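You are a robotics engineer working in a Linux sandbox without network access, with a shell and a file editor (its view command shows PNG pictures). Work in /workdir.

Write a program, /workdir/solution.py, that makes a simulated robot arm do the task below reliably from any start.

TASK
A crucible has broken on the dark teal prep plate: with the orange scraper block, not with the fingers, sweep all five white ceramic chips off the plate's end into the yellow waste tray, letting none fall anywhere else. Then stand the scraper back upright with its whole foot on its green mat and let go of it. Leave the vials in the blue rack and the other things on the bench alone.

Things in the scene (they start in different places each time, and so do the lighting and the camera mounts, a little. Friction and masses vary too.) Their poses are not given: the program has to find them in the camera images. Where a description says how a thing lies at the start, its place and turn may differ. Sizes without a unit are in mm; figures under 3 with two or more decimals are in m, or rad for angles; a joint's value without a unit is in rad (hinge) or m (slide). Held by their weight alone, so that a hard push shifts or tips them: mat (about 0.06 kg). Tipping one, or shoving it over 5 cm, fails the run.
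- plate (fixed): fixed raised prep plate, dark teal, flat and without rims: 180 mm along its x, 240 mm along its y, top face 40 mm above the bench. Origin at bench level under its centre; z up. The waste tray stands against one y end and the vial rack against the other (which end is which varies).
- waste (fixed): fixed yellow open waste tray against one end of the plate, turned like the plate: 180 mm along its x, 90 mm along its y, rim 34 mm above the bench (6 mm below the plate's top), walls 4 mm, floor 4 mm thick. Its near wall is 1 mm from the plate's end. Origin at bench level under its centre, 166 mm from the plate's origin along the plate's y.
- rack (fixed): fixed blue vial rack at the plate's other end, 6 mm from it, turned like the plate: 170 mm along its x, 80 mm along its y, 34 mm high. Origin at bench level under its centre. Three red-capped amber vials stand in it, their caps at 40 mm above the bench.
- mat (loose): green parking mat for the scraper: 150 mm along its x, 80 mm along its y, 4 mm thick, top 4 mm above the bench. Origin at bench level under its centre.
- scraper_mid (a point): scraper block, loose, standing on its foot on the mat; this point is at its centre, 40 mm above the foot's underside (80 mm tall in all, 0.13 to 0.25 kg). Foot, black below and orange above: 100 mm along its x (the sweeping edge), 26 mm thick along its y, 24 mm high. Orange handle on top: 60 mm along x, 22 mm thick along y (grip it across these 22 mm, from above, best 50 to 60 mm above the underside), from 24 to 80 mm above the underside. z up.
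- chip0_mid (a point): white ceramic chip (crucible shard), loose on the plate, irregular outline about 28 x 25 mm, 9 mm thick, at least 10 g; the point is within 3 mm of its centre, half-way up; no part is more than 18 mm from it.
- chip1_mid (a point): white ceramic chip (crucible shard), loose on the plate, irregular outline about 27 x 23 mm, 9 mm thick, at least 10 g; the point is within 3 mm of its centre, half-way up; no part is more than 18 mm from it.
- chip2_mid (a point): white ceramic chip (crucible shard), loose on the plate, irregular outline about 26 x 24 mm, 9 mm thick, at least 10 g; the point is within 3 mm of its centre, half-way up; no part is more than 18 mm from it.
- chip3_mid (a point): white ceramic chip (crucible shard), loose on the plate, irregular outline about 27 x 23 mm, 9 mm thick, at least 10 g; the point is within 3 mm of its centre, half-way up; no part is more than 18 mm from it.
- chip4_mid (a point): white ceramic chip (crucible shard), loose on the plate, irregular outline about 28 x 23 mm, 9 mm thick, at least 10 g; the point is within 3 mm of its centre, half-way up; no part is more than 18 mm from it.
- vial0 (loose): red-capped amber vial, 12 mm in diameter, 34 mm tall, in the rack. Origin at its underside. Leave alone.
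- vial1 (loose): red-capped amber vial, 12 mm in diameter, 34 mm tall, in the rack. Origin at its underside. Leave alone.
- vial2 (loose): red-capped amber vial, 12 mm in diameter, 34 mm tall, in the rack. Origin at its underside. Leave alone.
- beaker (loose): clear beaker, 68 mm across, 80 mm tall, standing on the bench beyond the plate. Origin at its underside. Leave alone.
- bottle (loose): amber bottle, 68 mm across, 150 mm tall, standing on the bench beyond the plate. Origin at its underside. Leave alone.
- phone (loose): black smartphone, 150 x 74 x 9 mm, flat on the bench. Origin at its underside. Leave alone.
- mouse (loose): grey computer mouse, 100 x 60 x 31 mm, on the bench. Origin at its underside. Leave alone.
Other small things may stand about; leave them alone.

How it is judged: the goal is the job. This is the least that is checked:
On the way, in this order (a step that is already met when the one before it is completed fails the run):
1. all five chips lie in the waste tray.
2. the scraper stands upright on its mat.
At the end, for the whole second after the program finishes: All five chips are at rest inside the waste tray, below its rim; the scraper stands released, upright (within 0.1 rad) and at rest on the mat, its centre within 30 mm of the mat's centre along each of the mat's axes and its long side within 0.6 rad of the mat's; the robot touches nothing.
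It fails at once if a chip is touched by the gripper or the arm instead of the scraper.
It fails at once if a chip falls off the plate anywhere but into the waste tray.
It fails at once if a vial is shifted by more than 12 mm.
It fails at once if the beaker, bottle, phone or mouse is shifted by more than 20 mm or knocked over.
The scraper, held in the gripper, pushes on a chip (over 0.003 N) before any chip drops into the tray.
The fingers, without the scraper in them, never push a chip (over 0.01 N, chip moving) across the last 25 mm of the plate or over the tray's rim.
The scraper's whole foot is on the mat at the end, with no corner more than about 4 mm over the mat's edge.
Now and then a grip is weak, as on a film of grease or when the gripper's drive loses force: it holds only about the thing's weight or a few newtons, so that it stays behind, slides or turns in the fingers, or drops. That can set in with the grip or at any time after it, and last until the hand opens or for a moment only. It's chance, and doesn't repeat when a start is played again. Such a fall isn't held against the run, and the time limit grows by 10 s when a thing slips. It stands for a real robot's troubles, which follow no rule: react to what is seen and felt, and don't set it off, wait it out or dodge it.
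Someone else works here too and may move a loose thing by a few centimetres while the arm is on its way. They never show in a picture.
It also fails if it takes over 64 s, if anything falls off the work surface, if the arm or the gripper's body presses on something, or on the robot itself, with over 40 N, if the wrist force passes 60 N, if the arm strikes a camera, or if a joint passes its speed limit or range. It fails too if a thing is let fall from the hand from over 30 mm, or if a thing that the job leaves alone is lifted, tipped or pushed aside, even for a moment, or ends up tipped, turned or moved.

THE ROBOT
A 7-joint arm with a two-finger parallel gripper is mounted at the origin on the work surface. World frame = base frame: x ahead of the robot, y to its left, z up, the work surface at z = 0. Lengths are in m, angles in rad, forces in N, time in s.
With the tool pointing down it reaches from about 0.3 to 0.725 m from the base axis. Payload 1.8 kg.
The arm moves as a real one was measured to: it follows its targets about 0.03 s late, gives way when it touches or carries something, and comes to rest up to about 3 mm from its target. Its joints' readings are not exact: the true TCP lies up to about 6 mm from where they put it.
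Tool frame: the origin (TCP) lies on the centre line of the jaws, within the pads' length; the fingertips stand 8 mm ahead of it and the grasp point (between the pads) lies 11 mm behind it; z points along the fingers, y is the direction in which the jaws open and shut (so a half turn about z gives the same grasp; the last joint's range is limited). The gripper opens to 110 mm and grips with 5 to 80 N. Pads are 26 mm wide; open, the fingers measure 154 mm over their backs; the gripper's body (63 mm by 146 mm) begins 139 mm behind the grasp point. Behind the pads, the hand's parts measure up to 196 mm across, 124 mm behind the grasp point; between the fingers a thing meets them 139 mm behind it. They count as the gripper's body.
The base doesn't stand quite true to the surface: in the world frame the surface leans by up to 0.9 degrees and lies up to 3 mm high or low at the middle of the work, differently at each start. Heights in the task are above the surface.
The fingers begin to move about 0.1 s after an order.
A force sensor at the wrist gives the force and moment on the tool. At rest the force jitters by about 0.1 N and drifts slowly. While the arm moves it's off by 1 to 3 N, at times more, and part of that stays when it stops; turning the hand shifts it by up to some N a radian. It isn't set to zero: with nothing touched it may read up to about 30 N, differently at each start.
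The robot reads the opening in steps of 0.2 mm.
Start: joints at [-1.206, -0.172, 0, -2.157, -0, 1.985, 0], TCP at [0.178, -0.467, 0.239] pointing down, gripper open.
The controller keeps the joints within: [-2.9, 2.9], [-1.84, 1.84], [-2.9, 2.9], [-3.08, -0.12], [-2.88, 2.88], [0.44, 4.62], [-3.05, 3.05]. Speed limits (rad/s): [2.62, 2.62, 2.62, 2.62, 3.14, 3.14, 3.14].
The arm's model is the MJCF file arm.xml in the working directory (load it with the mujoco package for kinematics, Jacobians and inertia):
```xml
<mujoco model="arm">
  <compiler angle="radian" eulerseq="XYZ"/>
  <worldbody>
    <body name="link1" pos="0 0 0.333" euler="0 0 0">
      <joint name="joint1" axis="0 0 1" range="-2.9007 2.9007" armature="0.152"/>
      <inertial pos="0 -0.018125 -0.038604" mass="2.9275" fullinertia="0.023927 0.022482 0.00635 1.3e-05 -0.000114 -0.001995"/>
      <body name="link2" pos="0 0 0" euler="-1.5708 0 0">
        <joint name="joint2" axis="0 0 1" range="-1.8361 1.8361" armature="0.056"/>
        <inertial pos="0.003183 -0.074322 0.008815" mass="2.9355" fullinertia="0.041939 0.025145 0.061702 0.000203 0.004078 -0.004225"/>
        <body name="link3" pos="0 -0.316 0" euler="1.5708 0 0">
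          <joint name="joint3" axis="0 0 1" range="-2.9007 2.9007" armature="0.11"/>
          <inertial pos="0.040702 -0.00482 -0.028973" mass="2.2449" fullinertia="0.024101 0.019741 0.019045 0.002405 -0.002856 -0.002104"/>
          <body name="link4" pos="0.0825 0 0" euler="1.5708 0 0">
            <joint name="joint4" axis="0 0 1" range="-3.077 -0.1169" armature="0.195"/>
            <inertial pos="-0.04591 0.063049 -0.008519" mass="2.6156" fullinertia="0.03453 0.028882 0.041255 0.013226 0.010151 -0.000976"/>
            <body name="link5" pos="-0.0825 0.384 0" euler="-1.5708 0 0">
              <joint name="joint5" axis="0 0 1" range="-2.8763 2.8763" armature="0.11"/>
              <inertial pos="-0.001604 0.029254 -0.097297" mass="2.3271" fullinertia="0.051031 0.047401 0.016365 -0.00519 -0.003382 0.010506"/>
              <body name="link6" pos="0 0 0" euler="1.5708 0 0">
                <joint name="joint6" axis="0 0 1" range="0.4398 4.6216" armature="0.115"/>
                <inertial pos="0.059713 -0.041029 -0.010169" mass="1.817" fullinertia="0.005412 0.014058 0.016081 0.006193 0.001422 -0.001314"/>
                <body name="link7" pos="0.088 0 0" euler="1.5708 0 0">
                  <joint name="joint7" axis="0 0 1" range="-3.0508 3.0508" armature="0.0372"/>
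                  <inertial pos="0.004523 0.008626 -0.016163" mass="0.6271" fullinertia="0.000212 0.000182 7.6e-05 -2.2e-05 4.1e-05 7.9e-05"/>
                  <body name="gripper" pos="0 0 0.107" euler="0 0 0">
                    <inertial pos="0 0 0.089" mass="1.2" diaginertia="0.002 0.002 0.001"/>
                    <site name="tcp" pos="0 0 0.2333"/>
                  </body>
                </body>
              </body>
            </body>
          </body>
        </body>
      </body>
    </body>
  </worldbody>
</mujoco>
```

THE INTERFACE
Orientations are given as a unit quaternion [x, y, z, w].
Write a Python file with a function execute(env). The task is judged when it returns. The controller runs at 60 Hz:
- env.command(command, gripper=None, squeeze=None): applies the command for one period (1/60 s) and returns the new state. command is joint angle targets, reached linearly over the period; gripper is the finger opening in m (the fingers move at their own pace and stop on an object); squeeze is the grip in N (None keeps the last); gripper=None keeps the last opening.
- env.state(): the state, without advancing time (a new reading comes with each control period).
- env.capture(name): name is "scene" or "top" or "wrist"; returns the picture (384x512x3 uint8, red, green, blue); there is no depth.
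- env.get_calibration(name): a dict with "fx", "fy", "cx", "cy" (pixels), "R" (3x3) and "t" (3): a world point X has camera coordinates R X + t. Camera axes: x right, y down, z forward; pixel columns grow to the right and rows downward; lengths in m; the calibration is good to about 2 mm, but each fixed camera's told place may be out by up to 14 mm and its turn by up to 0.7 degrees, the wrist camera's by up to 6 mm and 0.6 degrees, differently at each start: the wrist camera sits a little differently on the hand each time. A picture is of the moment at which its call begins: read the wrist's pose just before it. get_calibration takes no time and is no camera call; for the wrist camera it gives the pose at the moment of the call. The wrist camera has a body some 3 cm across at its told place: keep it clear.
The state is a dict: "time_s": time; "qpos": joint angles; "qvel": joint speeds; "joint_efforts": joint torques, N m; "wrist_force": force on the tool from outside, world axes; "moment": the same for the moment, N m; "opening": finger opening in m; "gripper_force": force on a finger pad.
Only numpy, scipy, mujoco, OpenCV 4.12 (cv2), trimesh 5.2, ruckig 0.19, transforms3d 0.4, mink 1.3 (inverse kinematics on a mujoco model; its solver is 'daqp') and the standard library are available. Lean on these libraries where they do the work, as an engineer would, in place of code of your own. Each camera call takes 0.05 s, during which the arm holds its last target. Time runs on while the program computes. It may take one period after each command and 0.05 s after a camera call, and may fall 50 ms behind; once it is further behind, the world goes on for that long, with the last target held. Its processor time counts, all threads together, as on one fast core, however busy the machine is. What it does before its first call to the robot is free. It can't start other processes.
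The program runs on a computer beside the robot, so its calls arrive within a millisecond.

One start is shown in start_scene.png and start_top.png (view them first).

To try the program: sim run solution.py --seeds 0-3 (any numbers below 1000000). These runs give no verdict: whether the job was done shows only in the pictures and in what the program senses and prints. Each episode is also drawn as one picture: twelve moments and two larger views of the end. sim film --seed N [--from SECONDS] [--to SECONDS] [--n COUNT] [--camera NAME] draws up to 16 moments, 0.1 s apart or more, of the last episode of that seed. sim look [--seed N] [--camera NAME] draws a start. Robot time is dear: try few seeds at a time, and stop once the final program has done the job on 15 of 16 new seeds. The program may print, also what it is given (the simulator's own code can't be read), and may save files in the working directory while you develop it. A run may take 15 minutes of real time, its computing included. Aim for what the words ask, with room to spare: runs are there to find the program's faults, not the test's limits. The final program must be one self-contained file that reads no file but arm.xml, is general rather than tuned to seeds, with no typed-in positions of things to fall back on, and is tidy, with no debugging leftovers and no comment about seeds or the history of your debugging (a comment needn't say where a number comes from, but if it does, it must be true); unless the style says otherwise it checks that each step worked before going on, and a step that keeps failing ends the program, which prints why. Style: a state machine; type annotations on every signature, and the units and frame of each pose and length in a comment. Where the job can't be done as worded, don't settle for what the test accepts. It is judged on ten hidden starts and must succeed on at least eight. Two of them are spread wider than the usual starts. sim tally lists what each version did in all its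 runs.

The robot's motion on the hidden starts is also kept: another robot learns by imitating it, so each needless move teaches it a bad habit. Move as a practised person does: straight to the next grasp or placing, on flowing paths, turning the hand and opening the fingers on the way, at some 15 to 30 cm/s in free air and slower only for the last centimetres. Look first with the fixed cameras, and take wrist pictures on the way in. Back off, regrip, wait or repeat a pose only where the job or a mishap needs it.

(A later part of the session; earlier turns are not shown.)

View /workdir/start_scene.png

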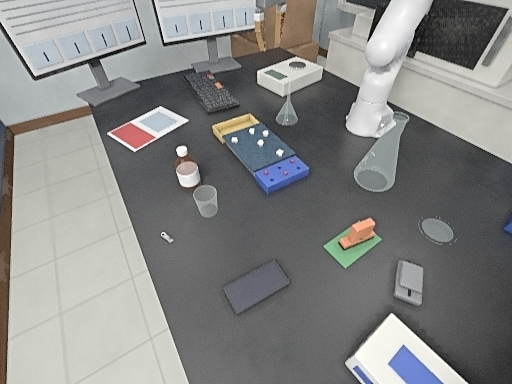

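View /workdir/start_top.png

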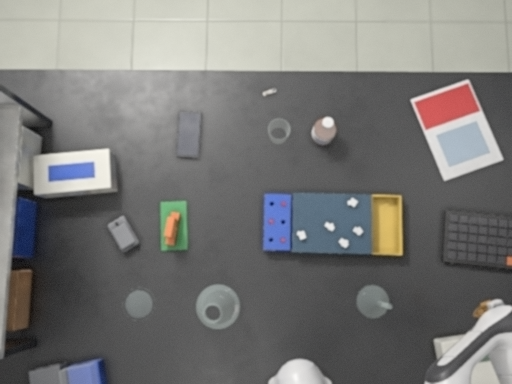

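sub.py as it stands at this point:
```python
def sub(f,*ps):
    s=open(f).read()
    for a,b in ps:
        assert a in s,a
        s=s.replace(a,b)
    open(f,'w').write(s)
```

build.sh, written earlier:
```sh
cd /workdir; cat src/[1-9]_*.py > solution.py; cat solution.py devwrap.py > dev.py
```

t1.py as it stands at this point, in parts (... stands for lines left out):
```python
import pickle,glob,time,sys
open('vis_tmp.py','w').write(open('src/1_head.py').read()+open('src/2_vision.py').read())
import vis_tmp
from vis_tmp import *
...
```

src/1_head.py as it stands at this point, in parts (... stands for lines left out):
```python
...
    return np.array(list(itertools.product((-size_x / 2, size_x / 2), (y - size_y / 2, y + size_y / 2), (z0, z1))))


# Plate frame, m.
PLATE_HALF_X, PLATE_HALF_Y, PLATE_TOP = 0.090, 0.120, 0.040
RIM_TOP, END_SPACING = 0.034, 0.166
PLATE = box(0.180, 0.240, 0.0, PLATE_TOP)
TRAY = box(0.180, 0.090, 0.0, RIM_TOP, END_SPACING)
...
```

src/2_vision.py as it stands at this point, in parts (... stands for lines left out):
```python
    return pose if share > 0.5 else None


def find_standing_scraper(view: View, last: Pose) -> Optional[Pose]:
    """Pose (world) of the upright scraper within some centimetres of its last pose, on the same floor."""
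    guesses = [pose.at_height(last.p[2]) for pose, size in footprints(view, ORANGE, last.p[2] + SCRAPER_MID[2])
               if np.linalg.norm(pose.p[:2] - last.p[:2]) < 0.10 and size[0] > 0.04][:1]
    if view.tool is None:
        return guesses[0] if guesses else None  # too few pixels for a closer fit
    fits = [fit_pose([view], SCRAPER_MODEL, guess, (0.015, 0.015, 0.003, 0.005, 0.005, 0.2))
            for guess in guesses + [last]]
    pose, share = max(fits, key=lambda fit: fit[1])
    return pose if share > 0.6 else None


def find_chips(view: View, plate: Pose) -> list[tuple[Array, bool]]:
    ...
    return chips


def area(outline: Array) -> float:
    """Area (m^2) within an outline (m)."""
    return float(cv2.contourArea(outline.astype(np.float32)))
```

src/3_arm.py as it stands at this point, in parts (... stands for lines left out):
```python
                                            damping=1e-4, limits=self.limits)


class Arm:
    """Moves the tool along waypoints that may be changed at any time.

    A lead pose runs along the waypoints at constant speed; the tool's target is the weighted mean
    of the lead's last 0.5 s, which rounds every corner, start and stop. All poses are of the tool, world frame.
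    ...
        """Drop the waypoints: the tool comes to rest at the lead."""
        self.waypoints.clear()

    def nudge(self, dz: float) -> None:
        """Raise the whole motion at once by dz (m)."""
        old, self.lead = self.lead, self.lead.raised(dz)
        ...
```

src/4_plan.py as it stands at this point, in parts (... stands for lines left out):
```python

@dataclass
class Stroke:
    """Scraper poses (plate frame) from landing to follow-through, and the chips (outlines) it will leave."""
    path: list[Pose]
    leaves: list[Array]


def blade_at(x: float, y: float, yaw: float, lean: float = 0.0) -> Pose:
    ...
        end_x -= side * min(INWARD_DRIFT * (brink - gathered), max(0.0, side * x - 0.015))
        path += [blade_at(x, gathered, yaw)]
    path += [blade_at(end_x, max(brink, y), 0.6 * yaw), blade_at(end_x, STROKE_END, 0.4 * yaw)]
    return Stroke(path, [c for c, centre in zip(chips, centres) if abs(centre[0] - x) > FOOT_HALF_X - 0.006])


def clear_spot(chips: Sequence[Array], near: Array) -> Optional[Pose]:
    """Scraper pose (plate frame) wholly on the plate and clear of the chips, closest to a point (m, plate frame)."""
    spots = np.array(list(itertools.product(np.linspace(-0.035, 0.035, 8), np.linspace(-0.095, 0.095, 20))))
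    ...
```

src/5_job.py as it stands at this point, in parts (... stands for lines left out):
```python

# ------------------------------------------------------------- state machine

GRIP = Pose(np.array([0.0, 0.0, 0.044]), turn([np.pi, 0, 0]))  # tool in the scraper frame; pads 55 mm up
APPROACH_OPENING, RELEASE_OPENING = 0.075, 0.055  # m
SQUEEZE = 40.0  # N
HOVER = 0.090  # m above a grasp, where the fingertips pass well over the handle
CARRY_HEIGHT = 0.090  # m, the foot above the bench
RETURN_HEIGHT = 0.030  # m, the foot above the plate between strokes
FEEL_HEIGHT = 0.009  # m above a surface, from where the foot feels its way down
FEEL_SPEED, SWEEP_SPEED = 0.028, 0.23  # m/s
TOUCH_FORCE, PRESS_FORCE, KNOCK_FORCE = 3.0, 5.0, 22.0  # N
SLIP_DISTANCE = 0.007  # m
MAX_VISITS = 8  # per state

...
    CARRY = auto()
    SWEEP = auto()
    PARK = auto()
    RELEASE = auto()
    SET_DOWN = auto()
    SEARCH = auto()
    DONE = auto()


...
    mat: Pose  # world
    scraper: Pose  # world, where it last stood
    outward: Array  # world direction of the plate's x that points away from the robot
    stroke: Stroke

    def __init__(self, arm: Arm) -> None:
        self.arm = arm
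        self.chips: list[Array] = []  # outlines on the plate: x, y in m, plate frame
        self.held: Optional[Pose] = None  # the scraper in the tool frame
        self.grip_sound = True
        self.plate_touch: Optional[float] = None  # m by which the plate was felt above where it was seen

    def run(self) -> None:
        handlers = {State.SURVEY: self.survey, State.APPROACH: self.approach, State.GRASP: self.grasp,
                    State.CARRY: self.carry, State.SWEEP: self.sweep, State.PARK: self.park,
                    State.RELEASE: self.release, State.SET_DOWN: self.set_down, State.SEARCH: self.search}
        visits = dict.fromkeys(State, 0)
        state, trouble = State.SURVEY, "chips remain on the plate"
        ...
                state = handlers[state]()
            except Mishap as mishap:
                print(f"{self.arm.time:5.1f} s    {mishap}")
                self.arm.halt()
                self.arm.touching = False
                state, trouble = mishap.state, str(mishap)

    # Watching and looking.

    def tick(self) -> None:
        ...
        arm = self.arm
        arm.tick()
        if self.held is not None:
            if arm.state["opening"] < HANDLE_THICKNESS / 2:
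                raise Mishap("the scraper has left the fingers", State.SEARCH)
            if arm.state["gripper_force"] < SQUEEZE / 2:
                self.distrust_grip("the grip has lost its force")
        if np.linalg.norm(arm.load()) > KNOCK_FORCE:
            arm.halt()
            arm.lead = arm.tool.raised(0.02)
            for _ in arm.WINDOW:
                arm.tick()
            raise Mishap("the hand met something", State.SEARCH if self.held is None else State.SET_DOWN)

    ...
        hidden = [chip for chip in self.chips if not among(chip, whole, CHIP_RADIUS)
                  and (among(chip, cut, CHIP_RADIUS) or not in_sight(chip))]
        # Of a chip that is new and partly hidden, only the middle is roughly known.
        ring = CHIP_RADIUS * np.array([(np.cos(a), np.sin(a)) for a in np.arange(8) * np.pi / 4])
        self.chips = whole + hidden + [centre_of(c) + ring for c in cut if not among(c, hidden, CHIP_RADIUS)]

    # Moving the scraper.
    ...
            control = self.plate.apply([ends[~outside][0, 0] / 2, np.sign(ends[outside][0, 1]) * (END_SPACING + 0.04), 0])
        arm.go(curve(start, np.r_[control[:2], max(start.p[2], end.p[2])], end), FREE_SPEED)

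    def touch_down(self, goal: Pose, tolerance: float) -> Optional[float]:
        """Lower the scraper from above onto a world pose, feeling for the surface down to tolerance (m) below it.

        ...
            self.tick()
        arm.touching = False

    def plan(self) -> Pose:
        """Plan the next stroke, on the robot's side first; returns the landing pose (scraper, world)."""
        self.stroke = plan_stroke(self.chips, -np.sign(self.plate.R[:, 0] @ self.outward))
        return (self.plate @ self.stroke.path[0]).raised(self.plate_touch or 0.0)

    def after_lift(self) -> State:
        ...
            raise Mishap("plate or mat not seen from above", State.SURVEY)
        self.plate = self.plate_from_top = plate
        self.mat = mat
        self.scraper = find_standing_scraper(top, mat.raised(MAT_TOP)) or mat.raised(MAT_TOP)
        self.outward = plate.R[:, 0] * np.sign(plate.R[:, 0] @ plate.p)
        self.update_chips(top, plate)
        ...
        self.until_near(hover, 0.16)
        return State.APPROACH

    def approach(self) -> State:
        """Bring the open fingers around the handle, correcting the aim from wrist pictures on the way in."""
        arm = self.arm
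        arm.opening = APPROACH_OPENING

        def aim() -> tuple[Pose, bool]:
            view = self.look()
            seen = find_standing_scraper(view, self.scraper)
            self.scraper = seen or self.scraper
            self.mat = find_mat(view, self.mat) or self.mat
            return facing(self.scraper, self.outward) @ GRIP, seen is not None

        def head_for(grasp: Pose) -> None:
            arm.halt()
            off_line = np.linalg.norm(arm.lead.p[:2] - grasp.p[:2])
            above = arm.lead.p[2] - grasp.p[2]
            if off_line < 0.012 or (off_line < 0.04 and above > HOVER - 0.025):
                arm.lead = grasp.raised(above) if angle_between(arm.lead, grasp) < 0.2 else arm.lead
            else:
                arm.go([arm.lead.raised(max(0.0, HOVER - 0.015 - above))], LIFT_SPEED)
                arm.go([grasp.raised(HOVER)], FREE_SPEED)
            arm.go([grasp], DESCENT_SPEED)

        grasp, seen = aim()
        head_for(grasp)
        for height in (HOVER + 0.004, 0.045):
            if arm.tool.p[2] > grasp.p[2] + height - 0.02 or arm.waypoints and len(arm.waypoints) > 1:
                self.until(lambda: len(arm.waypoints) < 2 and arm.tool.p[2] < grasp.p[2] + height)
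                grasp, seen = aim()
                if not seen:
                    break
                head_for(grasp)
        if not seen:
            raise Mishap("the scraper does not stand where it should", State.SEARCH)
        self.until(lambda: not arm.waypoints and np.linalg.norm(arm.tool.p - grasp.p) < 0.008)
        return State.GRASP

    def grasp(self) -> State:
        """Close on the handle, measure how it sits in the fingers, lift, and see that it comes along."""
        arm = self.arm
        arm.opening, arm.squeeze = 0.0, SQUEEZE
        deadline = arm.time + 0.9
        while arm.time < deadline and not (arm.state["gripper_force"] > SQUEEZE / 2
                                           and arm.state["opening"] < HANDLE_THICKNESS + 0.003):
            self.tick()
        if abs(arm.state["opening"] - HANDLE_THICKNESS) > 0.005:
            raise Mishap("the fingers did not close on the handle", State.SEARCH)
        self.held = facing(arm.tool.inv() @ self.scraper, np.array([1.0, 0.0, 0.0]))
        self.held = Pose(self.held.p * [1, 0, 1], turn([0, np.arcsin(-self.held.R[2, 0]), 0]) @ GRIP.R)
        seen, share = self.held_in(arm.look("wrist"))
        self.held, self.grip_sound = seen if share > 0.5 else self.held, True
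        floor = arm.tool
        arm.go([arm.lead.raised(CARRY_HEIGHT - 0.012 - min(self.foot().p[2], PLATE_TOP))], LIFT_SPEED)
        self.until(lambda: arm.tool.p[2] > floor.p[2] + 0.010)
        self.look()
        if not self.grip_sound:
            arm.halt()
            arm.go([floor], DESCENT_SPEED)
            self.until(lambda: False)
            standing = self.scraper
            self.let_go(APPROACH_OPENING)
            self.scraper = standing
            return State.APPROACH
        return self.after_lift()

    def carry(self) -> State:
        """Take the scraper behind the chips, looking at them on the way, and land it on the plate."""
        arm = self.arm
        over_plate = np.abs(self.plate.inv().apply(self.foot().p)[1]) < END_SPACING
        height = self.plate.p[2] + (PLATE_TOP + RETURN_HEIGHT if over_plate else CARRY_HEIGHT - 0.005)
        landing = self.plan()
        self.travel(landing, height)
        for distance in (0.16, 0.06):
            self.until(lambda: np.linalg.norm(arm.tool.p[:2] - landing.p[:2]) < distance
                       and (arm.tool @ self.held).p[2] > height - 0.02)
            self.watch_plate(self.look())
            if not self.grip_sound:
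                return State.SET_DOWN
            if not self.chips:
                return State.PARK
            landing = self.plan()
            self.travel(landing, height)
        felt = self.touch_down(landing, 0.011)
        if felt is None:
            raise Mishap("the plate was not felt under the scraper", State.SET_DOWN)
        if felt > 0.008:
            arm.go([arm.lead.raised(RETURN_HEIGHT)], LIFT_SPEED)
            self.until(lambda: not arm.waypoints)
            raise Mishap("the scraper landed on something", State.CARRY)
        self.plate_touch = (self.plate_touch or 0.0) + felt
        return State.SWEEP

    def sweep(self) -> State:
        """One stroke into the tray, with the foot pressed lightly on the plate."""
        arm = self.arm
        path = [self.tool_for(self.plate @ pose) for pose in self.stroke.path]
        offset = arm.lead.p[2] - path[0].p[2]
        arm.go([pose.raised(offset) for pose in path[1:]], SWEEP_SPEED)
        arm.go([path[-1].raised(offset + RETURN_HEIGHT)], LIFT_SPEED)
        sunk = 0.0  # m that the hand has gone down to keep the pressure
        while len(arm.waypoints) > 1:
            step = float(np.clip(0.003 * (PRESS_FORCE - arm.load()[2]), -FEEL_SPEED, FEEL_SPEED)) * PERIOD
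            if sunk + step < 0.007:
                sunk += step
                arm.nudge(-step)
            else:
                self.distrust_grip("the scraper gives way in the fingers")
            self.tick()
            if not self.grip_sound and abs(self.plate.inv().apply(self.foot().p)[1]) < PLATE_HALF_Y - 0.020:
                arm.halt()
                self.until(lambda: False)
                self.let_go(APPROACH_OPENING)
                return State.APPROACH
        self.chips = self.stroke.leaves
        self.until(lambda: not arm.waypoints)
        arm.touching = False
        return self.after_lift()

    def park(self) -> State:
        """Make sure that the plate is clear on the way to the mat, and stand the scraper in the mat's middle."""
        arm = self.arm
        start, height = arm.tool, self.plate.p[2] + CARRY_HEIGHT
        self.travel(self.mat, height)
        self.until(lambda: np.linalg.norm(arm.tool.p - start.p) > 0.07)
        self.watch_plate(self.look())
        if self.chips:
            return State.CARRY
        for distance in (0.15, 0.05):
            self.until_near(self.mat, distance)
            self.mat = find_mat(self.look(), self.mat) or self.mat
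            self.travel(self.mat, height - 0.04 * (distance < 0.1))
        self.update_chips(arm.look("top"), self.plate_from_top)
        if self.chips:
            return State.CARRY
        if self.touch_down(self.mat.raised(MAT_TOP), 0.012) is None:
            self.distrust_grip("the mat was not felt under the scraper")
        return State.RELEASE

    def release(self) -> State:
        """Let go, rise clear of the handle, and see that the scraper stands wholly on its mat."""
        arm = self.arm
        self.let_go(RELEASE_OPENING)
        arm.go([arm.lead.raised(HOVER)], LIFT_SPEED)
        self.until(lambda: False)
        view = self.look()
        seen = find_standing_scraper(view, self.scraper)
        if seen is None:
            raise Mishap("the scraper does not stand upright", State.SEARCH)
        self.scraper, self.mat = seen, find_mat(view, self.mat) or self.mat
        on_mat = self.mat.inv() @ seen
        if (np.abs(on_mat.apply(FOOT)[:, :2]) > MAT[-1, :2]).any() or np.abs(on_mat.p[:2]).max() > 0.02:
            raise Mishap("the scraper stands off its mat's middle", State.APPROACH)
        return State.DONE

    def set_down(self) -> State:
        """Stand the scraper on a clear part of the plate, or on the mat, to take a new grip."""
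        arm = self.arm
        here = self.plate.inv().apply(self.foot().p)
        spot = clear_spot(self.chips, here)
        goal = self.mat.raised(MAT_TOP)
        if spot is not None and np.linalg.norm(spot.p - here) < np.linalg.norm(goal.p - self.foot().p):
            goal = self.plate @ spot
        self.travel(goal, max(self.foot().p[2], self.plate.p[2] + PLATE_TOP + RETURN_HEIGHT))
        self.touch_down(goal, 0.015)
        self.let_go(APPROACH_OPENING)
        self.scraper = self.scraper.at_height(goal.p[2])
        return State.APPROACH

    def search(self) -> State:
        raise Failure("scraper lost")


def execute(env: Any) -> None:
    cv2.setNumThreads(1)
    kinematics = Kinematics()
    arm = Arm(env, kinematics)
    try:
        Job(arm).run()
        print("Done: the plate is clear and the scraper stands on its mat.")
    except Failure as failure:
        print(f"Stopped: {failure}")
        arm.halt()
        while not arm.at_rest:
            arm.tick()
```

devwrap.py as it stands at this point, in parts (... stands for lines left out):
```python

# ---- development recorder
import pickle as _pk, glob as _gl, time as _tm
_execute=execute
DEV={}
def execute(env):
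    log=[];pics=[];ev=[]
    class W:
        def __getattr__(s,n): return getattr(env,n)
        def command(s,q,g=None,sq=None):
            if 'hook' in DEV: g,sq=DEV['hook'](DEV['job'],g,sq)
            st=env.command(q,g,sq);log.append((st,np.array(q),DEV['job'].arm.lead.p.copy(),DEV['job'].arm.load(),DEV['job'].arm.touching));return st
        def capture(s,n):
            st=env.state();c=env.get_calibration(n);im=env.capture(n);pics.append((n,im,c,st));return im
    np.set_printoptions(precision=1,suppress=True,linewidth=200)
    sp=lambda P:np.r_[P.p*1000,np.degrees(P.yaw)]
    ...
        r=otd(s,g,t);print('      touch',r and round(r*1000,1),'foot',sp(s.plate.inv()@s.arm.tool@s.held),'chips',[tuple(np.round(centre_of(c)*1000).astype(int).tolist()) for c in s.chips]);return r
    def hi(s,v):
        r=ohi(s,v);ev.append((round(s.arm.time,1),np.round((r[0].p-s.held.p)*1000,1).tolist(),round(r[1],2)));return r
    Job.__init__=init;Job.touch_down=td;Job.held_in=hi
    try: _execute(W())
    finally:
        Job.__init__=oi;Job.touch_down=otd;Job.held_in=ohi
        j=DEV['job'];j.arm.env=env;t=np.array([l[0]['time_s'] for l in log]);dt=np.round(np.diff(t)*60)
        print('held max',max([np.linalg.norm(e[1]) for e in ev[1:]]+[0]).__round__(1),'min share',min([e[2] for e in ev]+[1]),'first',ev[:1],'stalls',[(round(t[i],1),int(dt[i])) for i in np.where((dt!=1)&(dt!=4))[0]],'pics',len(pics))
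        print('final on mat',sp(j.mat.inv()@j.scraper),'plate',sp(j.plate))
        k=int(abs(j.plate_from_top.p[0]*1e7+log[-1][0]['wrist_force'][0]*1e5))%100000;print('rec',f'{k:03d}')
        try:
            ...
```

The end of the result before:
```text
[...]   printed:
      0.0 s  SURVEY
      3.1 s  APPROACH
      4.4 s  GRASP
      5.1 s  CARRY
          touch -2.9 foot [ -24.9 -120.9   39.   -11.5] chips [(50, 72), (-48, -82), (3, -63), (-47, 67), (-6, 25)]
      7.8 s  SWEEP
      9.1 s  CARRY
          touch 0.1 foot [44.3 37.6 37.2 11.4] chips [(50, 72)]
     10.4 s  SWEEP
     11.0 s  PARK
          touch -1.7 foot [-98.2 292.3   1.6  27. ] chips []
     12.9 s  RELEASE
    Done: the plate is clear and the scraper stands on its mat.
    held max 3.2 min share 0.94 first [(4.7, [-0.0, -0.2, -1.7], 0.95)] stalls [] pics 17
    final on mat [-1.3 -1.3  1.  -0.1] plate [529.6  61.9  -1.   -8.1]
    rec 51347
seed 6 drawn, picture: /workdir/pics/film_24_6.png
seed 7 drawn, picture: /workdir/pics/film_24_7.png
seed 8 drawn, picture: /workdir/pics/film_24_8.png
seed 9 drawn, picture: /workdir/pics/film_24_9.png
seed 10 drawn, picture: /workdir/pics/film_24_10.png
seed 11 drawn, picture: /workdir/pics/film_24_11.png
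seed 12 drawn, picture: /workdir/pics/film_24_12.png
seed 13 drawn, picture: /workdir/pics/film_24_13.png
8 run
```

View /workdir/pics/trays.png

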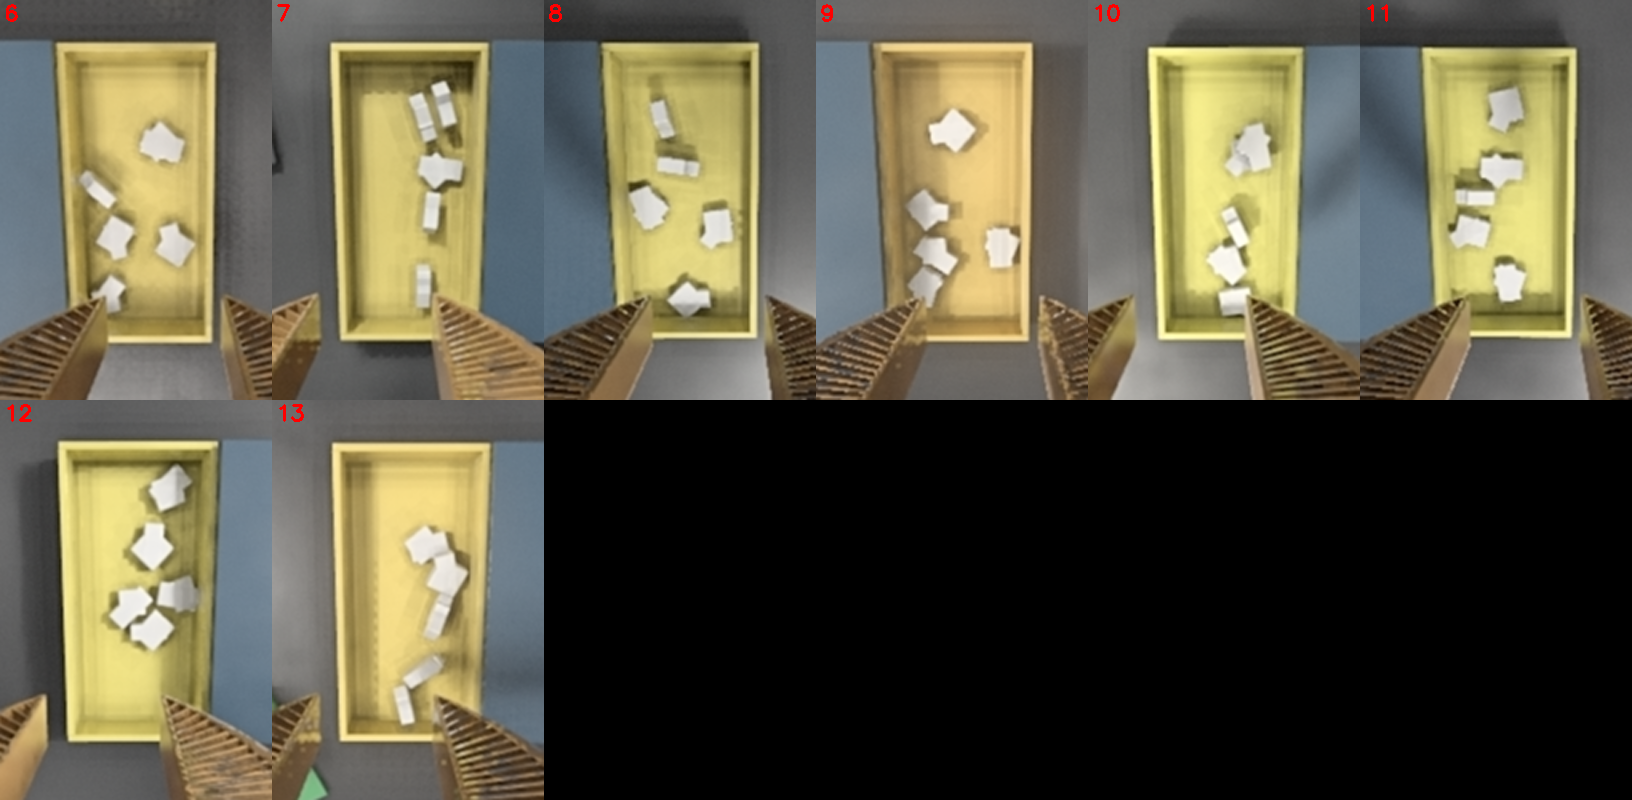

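```bash
cd /workdir; python - <<'E'
from sub import sub
sub('src/1_head.py',('''    @property
    def yaw''','''    def backed(self, distance: float) -> Pose:
        """Drawn back by distance (m) along its own z."""
        return Pose(self.p - distance * self.R[:, 2], self.R)

    @property
    def yaw'''),
("# Plate frame, m.\n","# Plate frame, m.\nTRAY_FLOOR = 0.004\n"))
sub('src/2_vision.py',
('''def find_standing_scraper(view: View, last: Pose) -> Optional[Pose]:
    """Pose (world) of the upright scraper within some centimetres of its last pose, on the same floor."""
    guesses = [pose.at_height(last.p[2]) for pose, size in footprints(view, ORANGE, last.p[2] + SCRAPER_MID[2])
               if np.linalg.norm(pose.p[:2] - last.p[:2]) < 0.10 and size[0] > 0.04][:1]
    if view.tool is None:
        return guesses[0] if guesses else None  # too few pixels for a closer fit
    fits = [fit_pose([view], SCRAPER_MODEL, guess, (0.015, 0.015, 0.003, 0.005, 0.005, 0.2))
            for guess in guesses + [last]]
    pose, share = max(fits, key=lambda fit: fit[1])
    return pose if share > 0.6 else None
''','''def orange_patch(view: View, near: Array, radius: float) -> Optional[Pose]:
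    """The largest orange patch within radius (m) of a world point (m), as a pose (world) at that point's height."""
    return next((pose for pose, size in footprints(view, ORANGE, near[2])
                 if np.linalg.norm(pose.p - near) < radius and size[0] > 0.04), None)


def track_scraper(view: View, last: Pose) -> Optional[Pose]:
    """Scraper pose (world) from a wrist picture; it may have been slid some centimetres from its last pose."""
    if last.R[2, 2] < 0.99:
        guesses, spread = [last], (0.006, 0.006, 0.006, 0.04, 0.04, 0.04)
    else:
        patch = orange_patch(view, last.apply(SCRAPER_MID), 0.10)
        guesses = [last] + ([patch.at_height(last.p[2])] if patch else [])
        spread = (0.015, 0.015, 0.003, 0.005, 0.005, 0.2)
    pose, share = max((fit_pose([view], SCRAPER_MODEL, guess, spread) for guess in guesses), key=lambda fit: fit[1])
    return pose if share > 0.6 else None


def find_fallen_scraper(views: Sequence[View], near: Array, floor: float) -> Optional[Pose]:
    """Scraper pose (world) however it stands, leans or lies, near a world point (m) over a floor at that height (m)."""
    masks = [cv2.inRange(view.hsv, ORANGE.low, ORANGE.high) & view.free for view in views]

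    def overlap(pose: Pose) -> float:
        """Intersection over union of the model's silhouette and the orange around it."""
        both = either = 0
        for view, mask in zip(views, masks):
            drawn, around = np.zeros_like(mask), np.zeros_like(mask)
            for part in SCRAPER_MODEL:
                cv2.fillConvexPoly(drawn, view.silhouette(pose.apply(part.corners)), 255)
            cv2.fillConvexPoly(around, view.silhouette(near + box(0.15, 0.15, -0.04, 0.04)), 255)
            both += cv2.countNonZero(drawn & mask)
            either += cv2.countNonZero(drawn & view.free | mask & around)
        return both / max(either, 1)

    moments = cv2.moments(masks[-1] & cv2.fillConvexPoly(
        np.zeros_like(masks[-1]), views[-1].silhouette(near + box(0.12, 0.12, 0.0, 0.0)), 255))
    if moments["m00"] == 0:
        return None
    middle = np.array([[moments["m10"], moments["m01"]]]) / moments["m00"]
    fits = []
    # Upright, leaning to a broad side, lying on it, and resting on an end of the foot.
    for tilt in ((0, 0, 0), (0.5, 0, 0), (1.05, 0, 0), (1.6, 0, 0), (0, 0.5, 0), (0, 1.57, 0), (0, 1.9, 0)):
        guesses = []
        for yaw in np.arange(18) * np.pi / 9:
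            axes = turn([0, 0, yaw]) @ turn(tilt)
            height = floor + ((SCRAPER_MID - np.vstack((FOOT, HANDLE))) @ axes[2]).max()
            guesses.append(Pose(views[-1].on_plane(middle, height)[0] - axes @ SCRAPER_MID, axes))
        for guess in sorted(guesses, key=overlap)[-2:]:
            pose, share = fit_pose(views, SCRAPER_MODEL, guess, (0.015,) * 3 + (0.2,) * 3, (16, 12, 8, 5, 3))
            fits.append((share * overlap(pose) - 0.1 * angle_between(pose, guess), pose))
    score, pose = max(fits, key=lambda fit: fit[0])
    return pose if score > 0.3 else None
'''),
('''def area(outline''','''def white_in_tray(view: View, plate: Pose) -> float:
    """Area (m^2) that looks white inside the tray; plate is its world pose for that camera."""
    opening = np.zeros_like(view.free)
    cv2.fillConvexPoly(opening, view.silhouette(plate.apply(box(0.168, 0.078, 0.025, 0.025, END_SPACING))), 255)
    white = cv2.inRange(view.hsv, (0, 0, 110), (180, 70, 255)) & opening
    return 0.168 * 0.078 * cv2.countNonZero(white) / max(cv2.countNonZero(opening), 1)


def area(outline'''))
sub('src/3_arm.py',
('''

class Arm:''','''
    def effort(self, q: Array, poses: Sequence[Pose]) -> float:
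        """Joint travel (rad) from q through tool poses (world); infinite if the arm cannot follow them."""
        travel, here = 0.0, self.tool(q)
        for pose in poses:
            steps = 2 + int(angle_between(here, pose) / 0.25 + np.linalg.norm(pose.p - here.p) / 0.08)
            for share in np.r_[np.linspace(0, 1, steps)[1:], 1.0]:
                before, q = q, self.towards(q, between(here, pose, share), 0.3)
                travel += np.linalg.norm(q - before)
            here = self.tool(q)
            if np.linalg.norm(here.p - pose.p) > 0.003 or angle_between(here, pose) > 0.02:
                return np.inf
        return travel


class Arm:'''),
('''    def nudge(''','''    def freeze(self) -> None:
        """Stop at once where the tool is."""
        self.halt()
        self.lead = self.tool
        self.trail.extend([self.lead] * len(self.WINDOW))

    def nudge('''))
sub('src/4_plan.py',('''def clear_spot''','''def chip_around(centre: Array) -> Array:
    """An outline (m) that holds any chip with its middle at centre (m)."""
    angles = np.arange(8) * np.pi / 4
    return centre + CHIP_RADIUS * np.c_[np.cos(angles), np.sin(angles)]


def clear_spot'''))
open('src/4_plan.py','a').write('''
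# --------------------------------------------------------------------- grips

GRIP = Pose(np.array([0.0, 0.0, 0.044]), turn([np.pi, 0, 0]))  # tool in the scraper frame; pads 55 mm up


def with_tips_above(tool: Pose, z: float) -> Pose:
    """A tool pose (world), drawn back until the fingertips are no lower than height z (m)."""
    tips = tool.apply(box(2 * PAD_HALF_WIDTH, 0.06, TIP_Z, TIP_Z))
    return tool.backed(max(0.0, z - tips[:, 2].min()) / -tool.R[2, 2])


def slanted_grips(scraper: Pose) -> list[tuple[Pose, float]]:
    """Grips (tool in the scraper frame, and width in m) on the handle of a fallen scraper (world pose).

    The turn that stands it up is shared between the hand's slant on picking and on placing.
    """
    jaws, width = (np.eye(3)[0], 2 * HANDLE_HALF_X) if abs(scraper.R[2, 0]) < abs(scraper.R[2, 1]) \\
        else (np.eye(3)[1], HANDLE_THICKNESS)
    along_handle, down = np.array([0.0, 0.0, -1.0]), -scraper.R[2]
    fall = np.arctan2(np.cross(along_handle, down) @ jaws, along_handle @ down)
    grips = []
    for share, y in itertools.product((0.6, 0.75), (jaws, -jaws)):
        z = turn(share * fall * jaws) @ along_handle
        grips.append((Pose(np.array([0.0, 0.0, 0.048]), np.c_[np.cross(y, z), y, z]), width))
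    return grips

''')
s=open('src/5_job.py').read()
head=s[:s.index('    def approach(self)')]
tail=s[s.index('def execute'):]
body='''    def approach(self) -> State:
        """Bring the open fingers around the handle, correcting the aim from wrist pictures on the way in."""
        arm = self.arm
        arm.opening = APPROACH_OPENING if self.width == HANDLE_THICKNESS else WIDE_OPENING
        view = self.look()
        self.scraper = track_scraper(view, self.scraper) or self.scraper
        self.mat = find_mat(view, self.mat) or self.mat
        grasp = self.head_for_grasp()
        for distance in (HOVER + 0.004, 0.050):
            if len(arm.waypoints) < 2 and np.linalg.norm(arm.tool.p - grasp.p) < distance - 0.02:
                continue
            self.until(lambda: len(arm.waypoints) < 2 and np.linalg.norm(arm.tool.p - grasp.p) < distance)
            seen = track_scraper(self.look(), self.scraper)
            if seen is None and distance > HOVER:
                raise Mishap("the scraper is not where it should be", State.SEARCH)
            self.scraper = seen or self.scraper
            grasp = self.head_for_grasp()
        self.until(lambda: not arm.waypoints and np.linalg.norm(arm.tool.p - grasp.p) < 0.008)
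        return State.GRASP

    def grasp(self) -> State:
        """Close on the handle, measure how it sits in the fingers, lift, and see that it comes along."""
        arm = self.arm
        arm.opening, arm.squeeze = 0.0, SQUEEZE
        deadline = arm.time + 0.7
        while arm.time < deadline and not (arm.state["gripper_force"] > SQUEEZE / 2
                                           and arm.state["opening"] < self.width + 0.003):
            self.tick()
        if abs(arm.state["opening"] - self.width) > 0.006:
            self.open_fingers(WIDE_OPENING)
            raise Mishap("the fingers did not close on the handle", State.SEARCH)
        if arm.state["gripper_force"] < SQUEEZE / 2:
            self.open_fingers(self.width + 0.045)
            raise Mishap("the grip is weak", State.APPROACH)
        # The jaws centre the handle and square it to themselves.
        offset = arm.tool.inv().apply(self.scraper.apply(self.grip.p)) * [1, 0, 1]
        self.held, self.grip_sound = level(*offset) @ self.grip.inv(), True
        if self.grip is not GRIP:
            return State.STAND_UP
        seen, share = self.held_in(arm.look("wrist"))
        self.held = seen if share > 0.5 else self.held
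        start, standing = arm.lead, arm.tool @ self.held
        height = PLATE_TOP + RETURN_HEIGHT if standing.p[2] > PLATE_TOP / 2 else CARRY_HEIGHT
        arm.go([start.raised(max(0.03, height - 0.012 - standing.p[2]))], LIFT_SPEED)
        self.until(lambda: arm.tool.p[2] > start.p[2] + 0.010)
        self.look()
        if not self.grip_sound:
            arm.halt()
            arm.lead = start
            if (arm.tool @ self.held).p[2] > standing.p[2] + 0.005:
                self.until(lambda: False)
            self.let_go(APPROACH_OPENING)
            self.scraper = standing
            return State.APPROACH
        return self.after_lift()

    def carry(self) -> State:
        """Take the scraper behind the chips, looking at them on the way, and land it on the plate."""
        arm = self.arm
        over_plate = abs(self.plate.inv().apply(self.foot().p)[1]) < END_SPACING
        height = self.plate.p[2] + (PLATE_TOP + RETURN_HEIGHT if over_plate else CARRY_HEIGHT)
        landing = self.plan()
        self.travel(landing, height)
        for distance in (0.16, 0.06):
            self.until(lambda: not self.grip_sound or np.linalg.norm(arm.tool.p[:2] - landing.p[:2]) < distance
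                       and (arm.tool @ self.held).p[2] > height - 0.02)
            self.watch_plate(self.look())
            if not self.chips:
                return State.PARK
            if not self.grip_sound:
                return State.SET_DOWN
            landing = self.plan()
            self.travel(landing, height)
        felt = self.touch_down(self.tool_for(landing), 0.010)
        if felt is None:
            raise Mishap("the plate was not felt under the scraper", State.SET_DOWN)
        if felt > 0.006 and not self.landed_high:
            self.landed_high = True
            self.chips.append(chip_around(self.stroke.path[0].p[:2]))
            raise Mishap("the scraper has landed on something", State.CARRY)
        self.plate_touch += felt
        return State.SWEEP

    def sweep(self) -> State:
        """One stroke into the tray, with the foot pressed lightly on the plate."""
        arm = self.arm
        path = [self.tool_for(self.plate @ pose) for pose in self.stroke.path]
        offset = arm.lead.p[2] - path[0].p[2]
        arm.go([pose.raised(offset) for pose in path[1:]], SWEEP_SPEED)
        arm.go([path[-1].raised(offset + RETURN_HEIGHT)], LIFT_SPEED)
        start = edge = self.blade_edge()
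        try:
            while len(arm.waypoints) > 1:
                arm.nudge(np.clip(PRESS_GAIN * (arm.load()[2] - PRESS_FORCE), -FEEL_SPEED, FEEL_SPEED) * PERIOD)
                self.tick()
                edge = self.blade_edge()
                if start[2] - edge[2] > 0.003 + 0.02 * (edge[1] - start[1]):  # more than the plate can slope
                    self.distrust_grip("the scraper gives way in the fingers")
                if not self.grip_sound and abs(self.plate.inv().apply(self.foot().p)[1]) < PLATE_HALF_Y - 0.015:
                    arm.halt()
                    self.until(lambda: False)
                    edge = self.blade_edge()
                    self.let_go(APPROACH_OPENING)
                    return State.APPROACH
        finally:
            self.chips = self.stroke.leaves + [chip + [0.0, max(0.0, edge[1] - chip[:, 1].min())]
                                               for chip in self.stroke.takes]
        self.chips = self.stroke.leaves
        self.until(lambda: not arm.waypoints)
        arm.touching = False
        return self.after_lift()

    def park(self) -> State:
        """Make sure that the plate is clear on the way to the mat, and stand the scraper in the mat's middle."""
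        arm = self.arm
        start, height = arm.tool, self.plate.p[2] + CARRY_HEIGHT
        self.travel(self.mat, height)
        self.until(lambda: np.linalg.norm(arm.tool.p - start.p) > 0.09)
        self.watch_plate(self.look())
        if self.chips:
            return State.CARRY
        for distance in (0.16, 0.07):
            self.until_near(self.mat, distance)
            self.mat = find_mat(self.look(), self.mat) or self.mat
            self.travel(self.mat, height)
        self.until_near(self.mat, 0.02)
        self.update_chips(arm.look("top"), self.plate_from_top)
        if self.chips:
            return State.CARRY
        if self.touch_down(self.tool_for(self.mat.raised(MAT_TOP)), 0.015) is None:
            self.distrust_grip("the mat was not felt under the scraper")
        self.let_go(RELEASE_OPENING)
        arm.go([arm.lead.backed(HOVER - 0.01)], LIFT_SPEED)
        return State.CHECK

    def check(self) -> State:
        """With the hand clear, see that the chips are in the tray and the scraper stands wholly on its mat."""
        self.until(lambda: False)
        view = self.look()
        seen = track_scraper(view, self.scraper)
        if seen is None or seen.R[2, 2] < 0.99:
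            raise Mishap("the scraper does not stand upright", State.SEARCH)
        self.scraper, self.mat = seen, find_mat(view, self.mat) or self.mat
        on_mat = self.mat.inv() @ seen
        if (np.abs(on_mat.apply(FOOT)[:, :2]) > MAT[-1, :2]).any() or np.abs(on_mat.p[:2]).max() > 0.02:
            raise Mishap("the scraper stands off its mat's middle", State.APPROACH)
        top = self.arm.look("top")
        self.update_chips(top, self.plate_from_top)
        if self.chips:
            raise Mishap("chips remain on the plate", State.APPROACH)
        if white_in_tray(top, self.plate_from_top) < CHIP_AREA:
            raise Failure("the plate is clear, but the chips are not seen in the tray")
        return State.DONE

    def set_down(self) -> State:
        """Stand the scraper on a clear part of the plate or on the mat, whichever is nearer, to take a new grip."""
        here = self.plate.inv().apply(self.foot().p)
        spot = clear_spot(self.chips, here)
        goal = self.mat.raised(MAT_TOP)
        if spot is not None and np.linalg.norm(spot.p - here) < np.linalg.norm(goal.p - self.foot().p):
            goal = self.plate @ spot
        self.travel(goal, max(self.foot().p[2], self.plate.p[2] + PLATE_TOP + RETURN_HEIGHT))
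        self.touch_down(self.tool_for(goal), 0.015)
        self.let_go(APPROACH_OPENING)
        self.scraper = self.scraper.at_height(goal.p[2])
        return State.APPROACH

    def search(self) -> State:
        """Rise to where the scraper can be seen, work out how it lies, and choose a grip."""
        arm = self.arm
        near = np.r_[(arm.tool.p if self.held is not None else self.scraper.p)[:2], SCRAPER_MID[2]]
        self.held, arm.opening = None, APPROACH_OPENING
        upright = facing(level(*arm.lead.p, self.plate.yaw), self.outward) @ Pose(np.zeros(3), GRIP.R)
        arm.go([arm.lead.raised(0.04), upright.at_height(SEARCH_HEIGHT)], FREE_SPEED)
        self.until(lambda: False)
        first = self.look()
        patch = (orange_patch(first, near, 0.16) or orange_patch(arm.look("scene"), near, 0.16)
                 or orange_patch(arm.look("top"), near, 0.35))
        if patch is None:
            raise Mishap("the scraper is nowhere to be seen", State.SEARCH)
        # A second picture from a little to one side gives depth.
        aside = np.cross([0, 0, 1], self.outward)
        aside *= 0.05 * np.sign(aside @ (patch.p - arm.tool.p))
        arm.go([Pose(patch.p - 0.04 * self.outward + aside, upright.R).at_height(SEARCH_HEIGHT - 0.02)], FREE_SPEED)
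        self.until(lambda: False)
        second = self.look()
        self.watch_plate(second)
        self.mat = find_mat(second, self.mat) or self.mat
        floor = self.floor_under(patch.p)
        seen = find_fallen_scraper([first, second], np.r_[patch.p[:2], floor + 0.025], floor)
        if seen is None:
            self.scraper = patch
            raise Mishap("how the scraper lies cannot be made out", State.SEARCH)
        self.scraper, self.grip, self.width = seen, GRIP, HANDLE_THICKNESS
        if seen.R[2, 2] < np.cos(0.7):
            self.choose_slanted_grip()
        return State.APPROACH

    def stand_up(self) -> State:
        """Lift the fallen scraper, turn it upright in the air and stand it on the mat."""
        arm = self.arm
        target = facing(self.mat, self.stand_direction).raised(MAT_TOP) @ self.held.inv()
        arm.go([arm.lead.at_height(TURN_HEIGHT)], LIFT_SPEED)
        arm.go([target.at_height(TURN_HEIGHT)], FREE_SPEED)
        self.until(lambda: not arm.waypoints)
        self.grip_sound = False  # how it sits in the fingers is only roughly known
        self.touch_down(target, 0.025)
        self.let_go(self.width + 0.035)
        self.scraper = level(*self.scraper.p[:2], self.mat.p[2] + MAT_TOP, self.scraper.yaw)
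        self.grip, self.width = GRIP, HANDLE_THICKNESS
        arm.go([arm.lead.backed(HOVER), (facing(self.scraper, self.outward) @ GRIP).backed(HOVER + 0.02)], LIFT_SPEED)
        self.until(lambda: not arm.waypoints)
        return State.APPROACH if self.chips else State.CHECK


'''
open('src/5_job.py','w').write(head+body+tail)
sub('src/4_plan.py',('and the chips (outlines) it will leave."""','and the chips it will take and leave."""'),("    leaves: list[Array]\n","    takes: list[Array]  # outlines, m, plate frame\n    leaves: list[Array]\n"),
("    return Stroke(path, [c for c, centre in zip(chips, centres) if abs(centre[0] - x) > FOOT_HALF_X - 0.006])","    taken = np.abs(centres[:, 0] - x) < FOOT_HALF_X - 0.006\n    return Stroke(path, list(itertools.compress(chips, taken)), list(itertools.compress(chips, ~taken)))"))
s=open('src/5_job.py').read()
a=s.index('    def touch_down');b=s.index('    def plan(self)')
s=s[:a]+'''    def touch_down(self, target: Pose, tolerance: float) -> Optional[float]:
        """Lower the tool from above to a world pose, feeling for the surface down to tolerance (m) below it.

        Returns how far (m) above the pose the surface was felt, or None.
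        """
        arm = self.arm
        height = FEEL_HEIGHT if self.grip_sound else 2.5 * FEEL_HEIGHT
        arm.go([target.raised(height)], DESCENT_SPEED)
        self.until(lambda: not arm.waypoints and (arm.tool.p[2] < target.p[2] + height + 0.006 or arm.load()[2] > 8))
        arm.touching = True
        felt = 0
        while felt < 2:
            if arm.lead.p[2] < target.p[2] - tolerance:
                arm.touching = False
                return None
            felt = felt + 1 if arm.load()[2] > TOUCH_FORCE else 0
            if not felt:
                arm.nudge(-FEEL_SPEED * PERIOD)
            self.tick()
        if arm.tool.p[2] - arm.lead.p[2] > 0.005:  # met before the fast descent had ended
            arm.freeze()
        return arm.tool.p[2] - target.p[2]

    def open_fingers(self, opening: float) -> None:
        """Order an opening (m) and wait until the fingers are well on their way."""
        arm = self.arm
        arm.opening, deadline = opening, arm.time + 1.0
        while arm.state["opening"] < opening - 0.015 and arm.time < deadline:
            self.tick()

    def let_go(self, opening: float) -> None:
        """Open the fingers to opening (m) around the standing scraper."""
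        held, self.held = self.arm.tool @ self.held, None
        self.scraper = level(*held.p, held.yaw)
        self.open_fingers(opening)
        self.arm.touching = False

    def blade_edge(self) -> Array:
        """Middle (m, plate frame) of the held foot's lower edge on the tray's side."""
        foot = self.plate.inv() @ self.arm.tool @ self.held
        return foot.apply([0.0, np.sign(foot.R[1, 1]) * FOOT_HALF_Y, 0.0])

    def floor_under(self, point: Array) -> float:
        """Height (m, world z) of bench, plate, tray or rack under a world point (m)."""
        x, y, _ = self.plate.inv().apply(point)
        if abs(x) > PLATE_HALF_X or abs(y) > END_SPACING + 0.045:
            return self.mat.p[2]
        return self.plate.p[2] + (TRAY_FLOOR if y > PLATE_HALF_Y else PLATE_TOP if y > -PLATE_HALF_Y else RIM_TOP)

    def grasp_pose(self, grip: Pose) -> Pose:
        """Tool pose (world) for a grip (scraper frame), the fingertips clear of the floor and of any chips."""
        tool = self.scraper @ grip
        x, y, _ = self.plate.inv().apply(tool.p)
        if abs(x) < PLATE_HALF_X + 0.01 and abs(y) < END_SPACING + 0.045:
            in_tray_flat = y > PLATE_HALF_Y and grip is not GRIP
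            lowest = self.plate.p[2] + CHIP_THICKNESS + 0.002 + (TRAY_FLOOR if in_tray_flat else PLATE_TOP)
        else:
            lowest = self.floor_under(tool.p) + 0.006
        return with_tips_above(tool, lowest)

    def head_for_grasp(self) -> Pose:
        """Aim the open fingers at the handle, by way of a hover if they are off its line; returns the tool pose (world)."""
        arm = self.arm
        if self.grip is GRIP:
            self.scraper = facing(self.scraper, self.outward)
        grasp = self.grasp_pose(self.grip)
        *across, along = grasp.inv().apply(arm.lead.p)
        off_line, above = np.hypot(*across), -along
        arm.halt()
        if angle_between(arm.lead, grasp) < 0.3 and off_line < (0.04 if above > HOVER - 0.025 else 0.014):
            arm.lead = grasp.backed(above)
        else:
            arm.go([arm.lead.raised(max(0.0, grasp.p[2] + HOVER - 0.015 - arm.lead.p[2]))], LIFT_SPEED)
            arm.go([grasp.backed(HOVER)], FREE_SPEED)
        arm.go([grasp], DESCENT_SPEED)
        return grasp

    def choose_slanted_grip(self) -> None:
        """Choose the grip on the fallen scraper, and its heading on the mat, that ask least of the arm."""
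        arm, options = self.arm, []
        above_mat = (facing(self.mat, self.outward) @ GRIP).backed(HOVER + 0.02)
        for (grip, width), sign in itertools.product(slanted_grips(self.scraper), (1, -1)):
            pick, direction = self.grasp_pose(grip), sign * self.mat.R[:, 0]
            place = facing(self.mat, direction) @ grip
            effort = arm.kinematics.effort(arm.q, [pick.backed(HOVER), pick, pick.at_height(TURN_HEIGHT),
                                                   place.at_height(TURN_HEIGHT), place, place.backed(HOVER), above_mat])
            options.append((effort, grip, width, direction))
        effort, self.grip, self.width, self.stand_direction = min(options, key=lambda option: option[0])
        if not np.isfinite(effort):
            raise Failure("the fallen scraper lies where the arm cannot stand it up")

'''+s[b:]
open('src/5_job.py','w').write(s)
sub('src/5_job.py',
("GRIP = Pose(np.array([0.0, 0.0, 0.044]), turn([np.pi, 0, 0]))  # tool in the scraper frame; pads 55 mm up\n",""),
("APPROACH_OPENING, RELEASE_OPENING = 0.075, 0.055","APPROACH_OPENING, RELEASE_OPENING, WIDE_OPENING = 0.075, 0.055, 0.095"),
("FEEL_HEIGHT = 0.009","SEARCH_HEIGHT, TURN_HEIGHT = 0.21, 0.18  # m, world z of the TCP to look for and to right a fallen scraper\nFEEL_HEIGHT = 0.008"),
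("3.0, 5.0, 22.0  # N\n","3.0, 6.5, 22.0  # N\nPRESS_GAIN = 0.0035  # m/s per N\n"),
("    RELEASE = auto()\n","    CHECK = auto()\n"),("    DONE = auto()","    STAND_UP = auto()\n    DONE = auto()"),
("State.RELEASE: self.release, State.SET_DOWN: self.set_down, State.SEARCH: self.search}","State.CHECK: self.check, State.SET_DOWN: self.set_down, State.SEARCH: self.search,\n                    State.STAND_UP: self.stand_up}"),
("    stroke: Stroke\n","    stand_direction: Array  # world direction in which a fallen scraper's x is to be stood\n    stroke: Stroke\n"),
("        self.plate_touch: Optional[float] = None  # m by which the plate was felt above where it was seen\n","        self.grip, self.width = GRIP, HANDLE_THICKNESS  # tool in the scraper frame; m between the jaws\n        self.plate_touch = 0.0  # m by which the plate was felt above where it was seen\n        self.landed_high = False\n"),
(".raised(self.plate_touch or 0.0)",".raised(self.plate_touch)"),
('''            arm.halt()
            arm.lead = arm.tool.raised(0.02)
            for _ in arm.WINDOW:
                arm.tick()
''','''            arm.freeze()
            arm.go([arm.lead.backed(0.015)], LIFT_SPEED)
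            while not arm.at_rest:
                arm.tick()
'''),
('''        ring = CHIP_RADIUS * np.array([(np.cos(a), np.sin(a)) for a in np.arange(8) * np.pi / 4])
''',''),("[centre_of(c) + ring for","[chip_around(centre_of(c)) for"),
("        self.scraper = find_standing_scraper(top, mat.raised(MAT_TOP)) or mat.raised(MAT_TOP)","        self.scraper = (orange_patch(top, mat.apply(SCRAPER_MID), 0.12) or mat).at_height(mat.p[2] + MAT_TOP)"),
('if arm.state["opening"] < HANDLE_THICKNESS / 2:','if arm.state["opening"] < self.width / 2:'),
)
sub('devwrap.py',("if 'hook' in DEV: g,sq=DEV['hook'](DEV['job'],g,sq)","if 'hook' in DEV: g,sq=DEV['hook'](DEV['job'],g,sq)\n            DEV['state']=_sys._getframe"),("import pickle as _pk,","import sys as _sys, pickle as _pk,"),
("    Job.__init__=init;","""    obe=Job.blade_edge;B=[]
    def be(s):
        r=obe(s);B.append((s.arm.time,*r));return r
    Job.blade_edge=be
    Job.__init__=init;"""),
("        print('final on mat'","""        Job.blade_edge=obe
        if B:
            B=np.array(B);print('sink-slack',[round(1000*max(b[0,3]-b[:,3]-.02*(b[:,2]-b[0,2])),1) for b in np.split(B,np.where(np.diff(B[:,0])>.3)[0]+1)],'white',round(1e6*white_in_tray(View(pics[-1][1],pics[-1][2],Pose(pics[-1][2]['t'],pics[-1][2]['R']).inv()),j.plate_from_top)) if pics[-1][0]=='top' else None)
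        print('final on mat'"""),
("st=env.command(q,g,sq);","st=env.command(q,g,sq)\n            if DEV.get('mask') and DEV['job'].held is not None: st=dict(st,gripper_force=40.)\n            "))
E
cat > inject.sh <<'E'
# usage: inject.sh name STATE nth delay duration opening [mask]
cd /workdir; cat dev.py > inj_$1.py; cat >> inj_$1.py <<F
_n=[0];_t0=[None];_orig=Job.$2
def _wrapped(s):
    _n[0]+=1
    if _n[0]==$3:_t0[0]=s.arm.time+$4
    return _orig(s)
Job.$2=_wrapped
def _hook(j,g,sq):
    if _t0[0] is not None and _t0[0]<=j.arm.time<_t0[0]+$5 and j.held is not None: return $6,sq
    return g,sq
DEV['hook']=_hook;DEV['mask']=${7:-0}
F
E
sh build.sh; sh inject.sh a carry 1 0.55 0.25 0.04 1; sim run inj_a.py --seeds 9-10
```

```text
seed 9: ran (42.16 s, 0.68 s of it while the program computed)
  peaks (forces smoothed over 0.04 s; joint_speed as a share of its limit): {'wrist_N': 6.77, 'joint_speed': 0.71}
  printed:
      0.0 s  SURVEY
      3.1 s  APPROACH
      4.3 s  GRASP
      5.0 s  CARRY
      6.0 s    the scraper has moved in the fingers
      6.0 s  SET_DOWN
      6.1 s    the scraper has left the fingers
      6.1 s  SEARCH
      8.0 s    how the scraper lies cannot be made out
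      8.0 s  SEARCH
      9.9 s  APPROACH
     12.8 s    the scraper is not where it should be
     12.8 s  SEARCH
     16.6 s  APPROACH
     18.4 s  GRASP
     18.6 s  STAND_UP
          touch 3.4 foot [-128.1 -372.8    8.     7.2] chips [(58, -19), (41, 64), (17, -73), (-36, 14), (-55, -40)]
     25.4 s  APPROACH
     26.6 s  GRASP
     27.3 s  CARRY
          touch -2.5 foot [  34.8  -99.3   37.5 -168.6] chips [(41, 63), (17, -71), (-36, 15), (-56, -40), (58, -19)]
     29.6 s  SWEEP
     30.8 s  CARRY
          touch -1.3 foot [-44.2 -74.   36.2 168.5] chips [(-37, 16), (-56, -39)]
     32.5 s  SWEEP
     33.6 s  PARK
          touch -5.5 foot [-128.5 -374.9   -1.2 -172.1] chips []
     37.5 s  CHECK
    Done: the plate is clear and the scraper stands on its mat.
    held max 9.4 min share 0.21 first [(4.7, [-1.2, -0.7, 2.8], 0.94)] stalls [(np.float64(8.0), 14), (np.float64(9.9), 19), (np.float64(16.6), 15)] pics 35
    sink-slack [np.float64(0.0), np.float64(0.2)] white 2131
    final on mat [ 0.4  0.5 -2.1 -0.1] plate [ 517.9  -61.5    1.3 -170.1]
    rec 96439
seed 10: ran (35.18 s, 0.22 s of it while the program computed)
  peaks (forces smoothed over 0.04 s; joint_speed as a share of its limit): {'wrist_N': 7.13, 'joint_speed': 0.63}
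  printed:
      0.0 s  SURVEY
      3.0 s  APPROACH
      4.3 s  GRASP
      5.0 s  CARRY
      6.0 s    the scraper has left the fingers
      6.0 s  SEARCH
      7.8 s  APPROACH
     10.4 s  GRASP
     10.6 s  STAND_UP
          touch 5.3 foot [-210.6  467.1    6.9 -174.8] chips [(-56, 41), (-61, -37), (12, -9), (30, -95), (66, -24)]
     18.3 s  APPROACH
     19.5 s  GRASP
     20.2 s  CARRY
          touch -3.5 foot [ -38.7 -111.3   38.4  -11.5] chips [(12, -9), (30, -95), (67, -24), (-61, -36), (-56, 41)]
     23.6 s  SWEEP
     24.9 s  CARRY
          touch 0.2 foot [  44.  -122.8   38.6   11.4] chips [(67, -23), (31, -94)]
     26.7 s  SWEEP
     28.0 s  PARK
          touch -0.2 foot [-213.   467.3   -0.3    5.6] chips []
     31.2 s  CHECK
    Done: the plate is clear and the scraper stands on its mat.
    held max 2.6 min share 0.88 first [(4.6, [0.1, -0.4, 0.4], 0.91)] stalls [(np.float64(7.8), 12)] pics 28
    sink-slack [np.float64(0.0), np.float64(0.0)] white 1597
    final on mat [   1.2   -0.3    2.3 -179.6] plate [ 483.8 -155.8   -1.3  -11.7]
    rec 89711
seed 9 drawn, picture: /workdir/pics/film_26_9.png
seed 10 drawn, picture: /workdir/pics/film_26_10.png
2 run
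```

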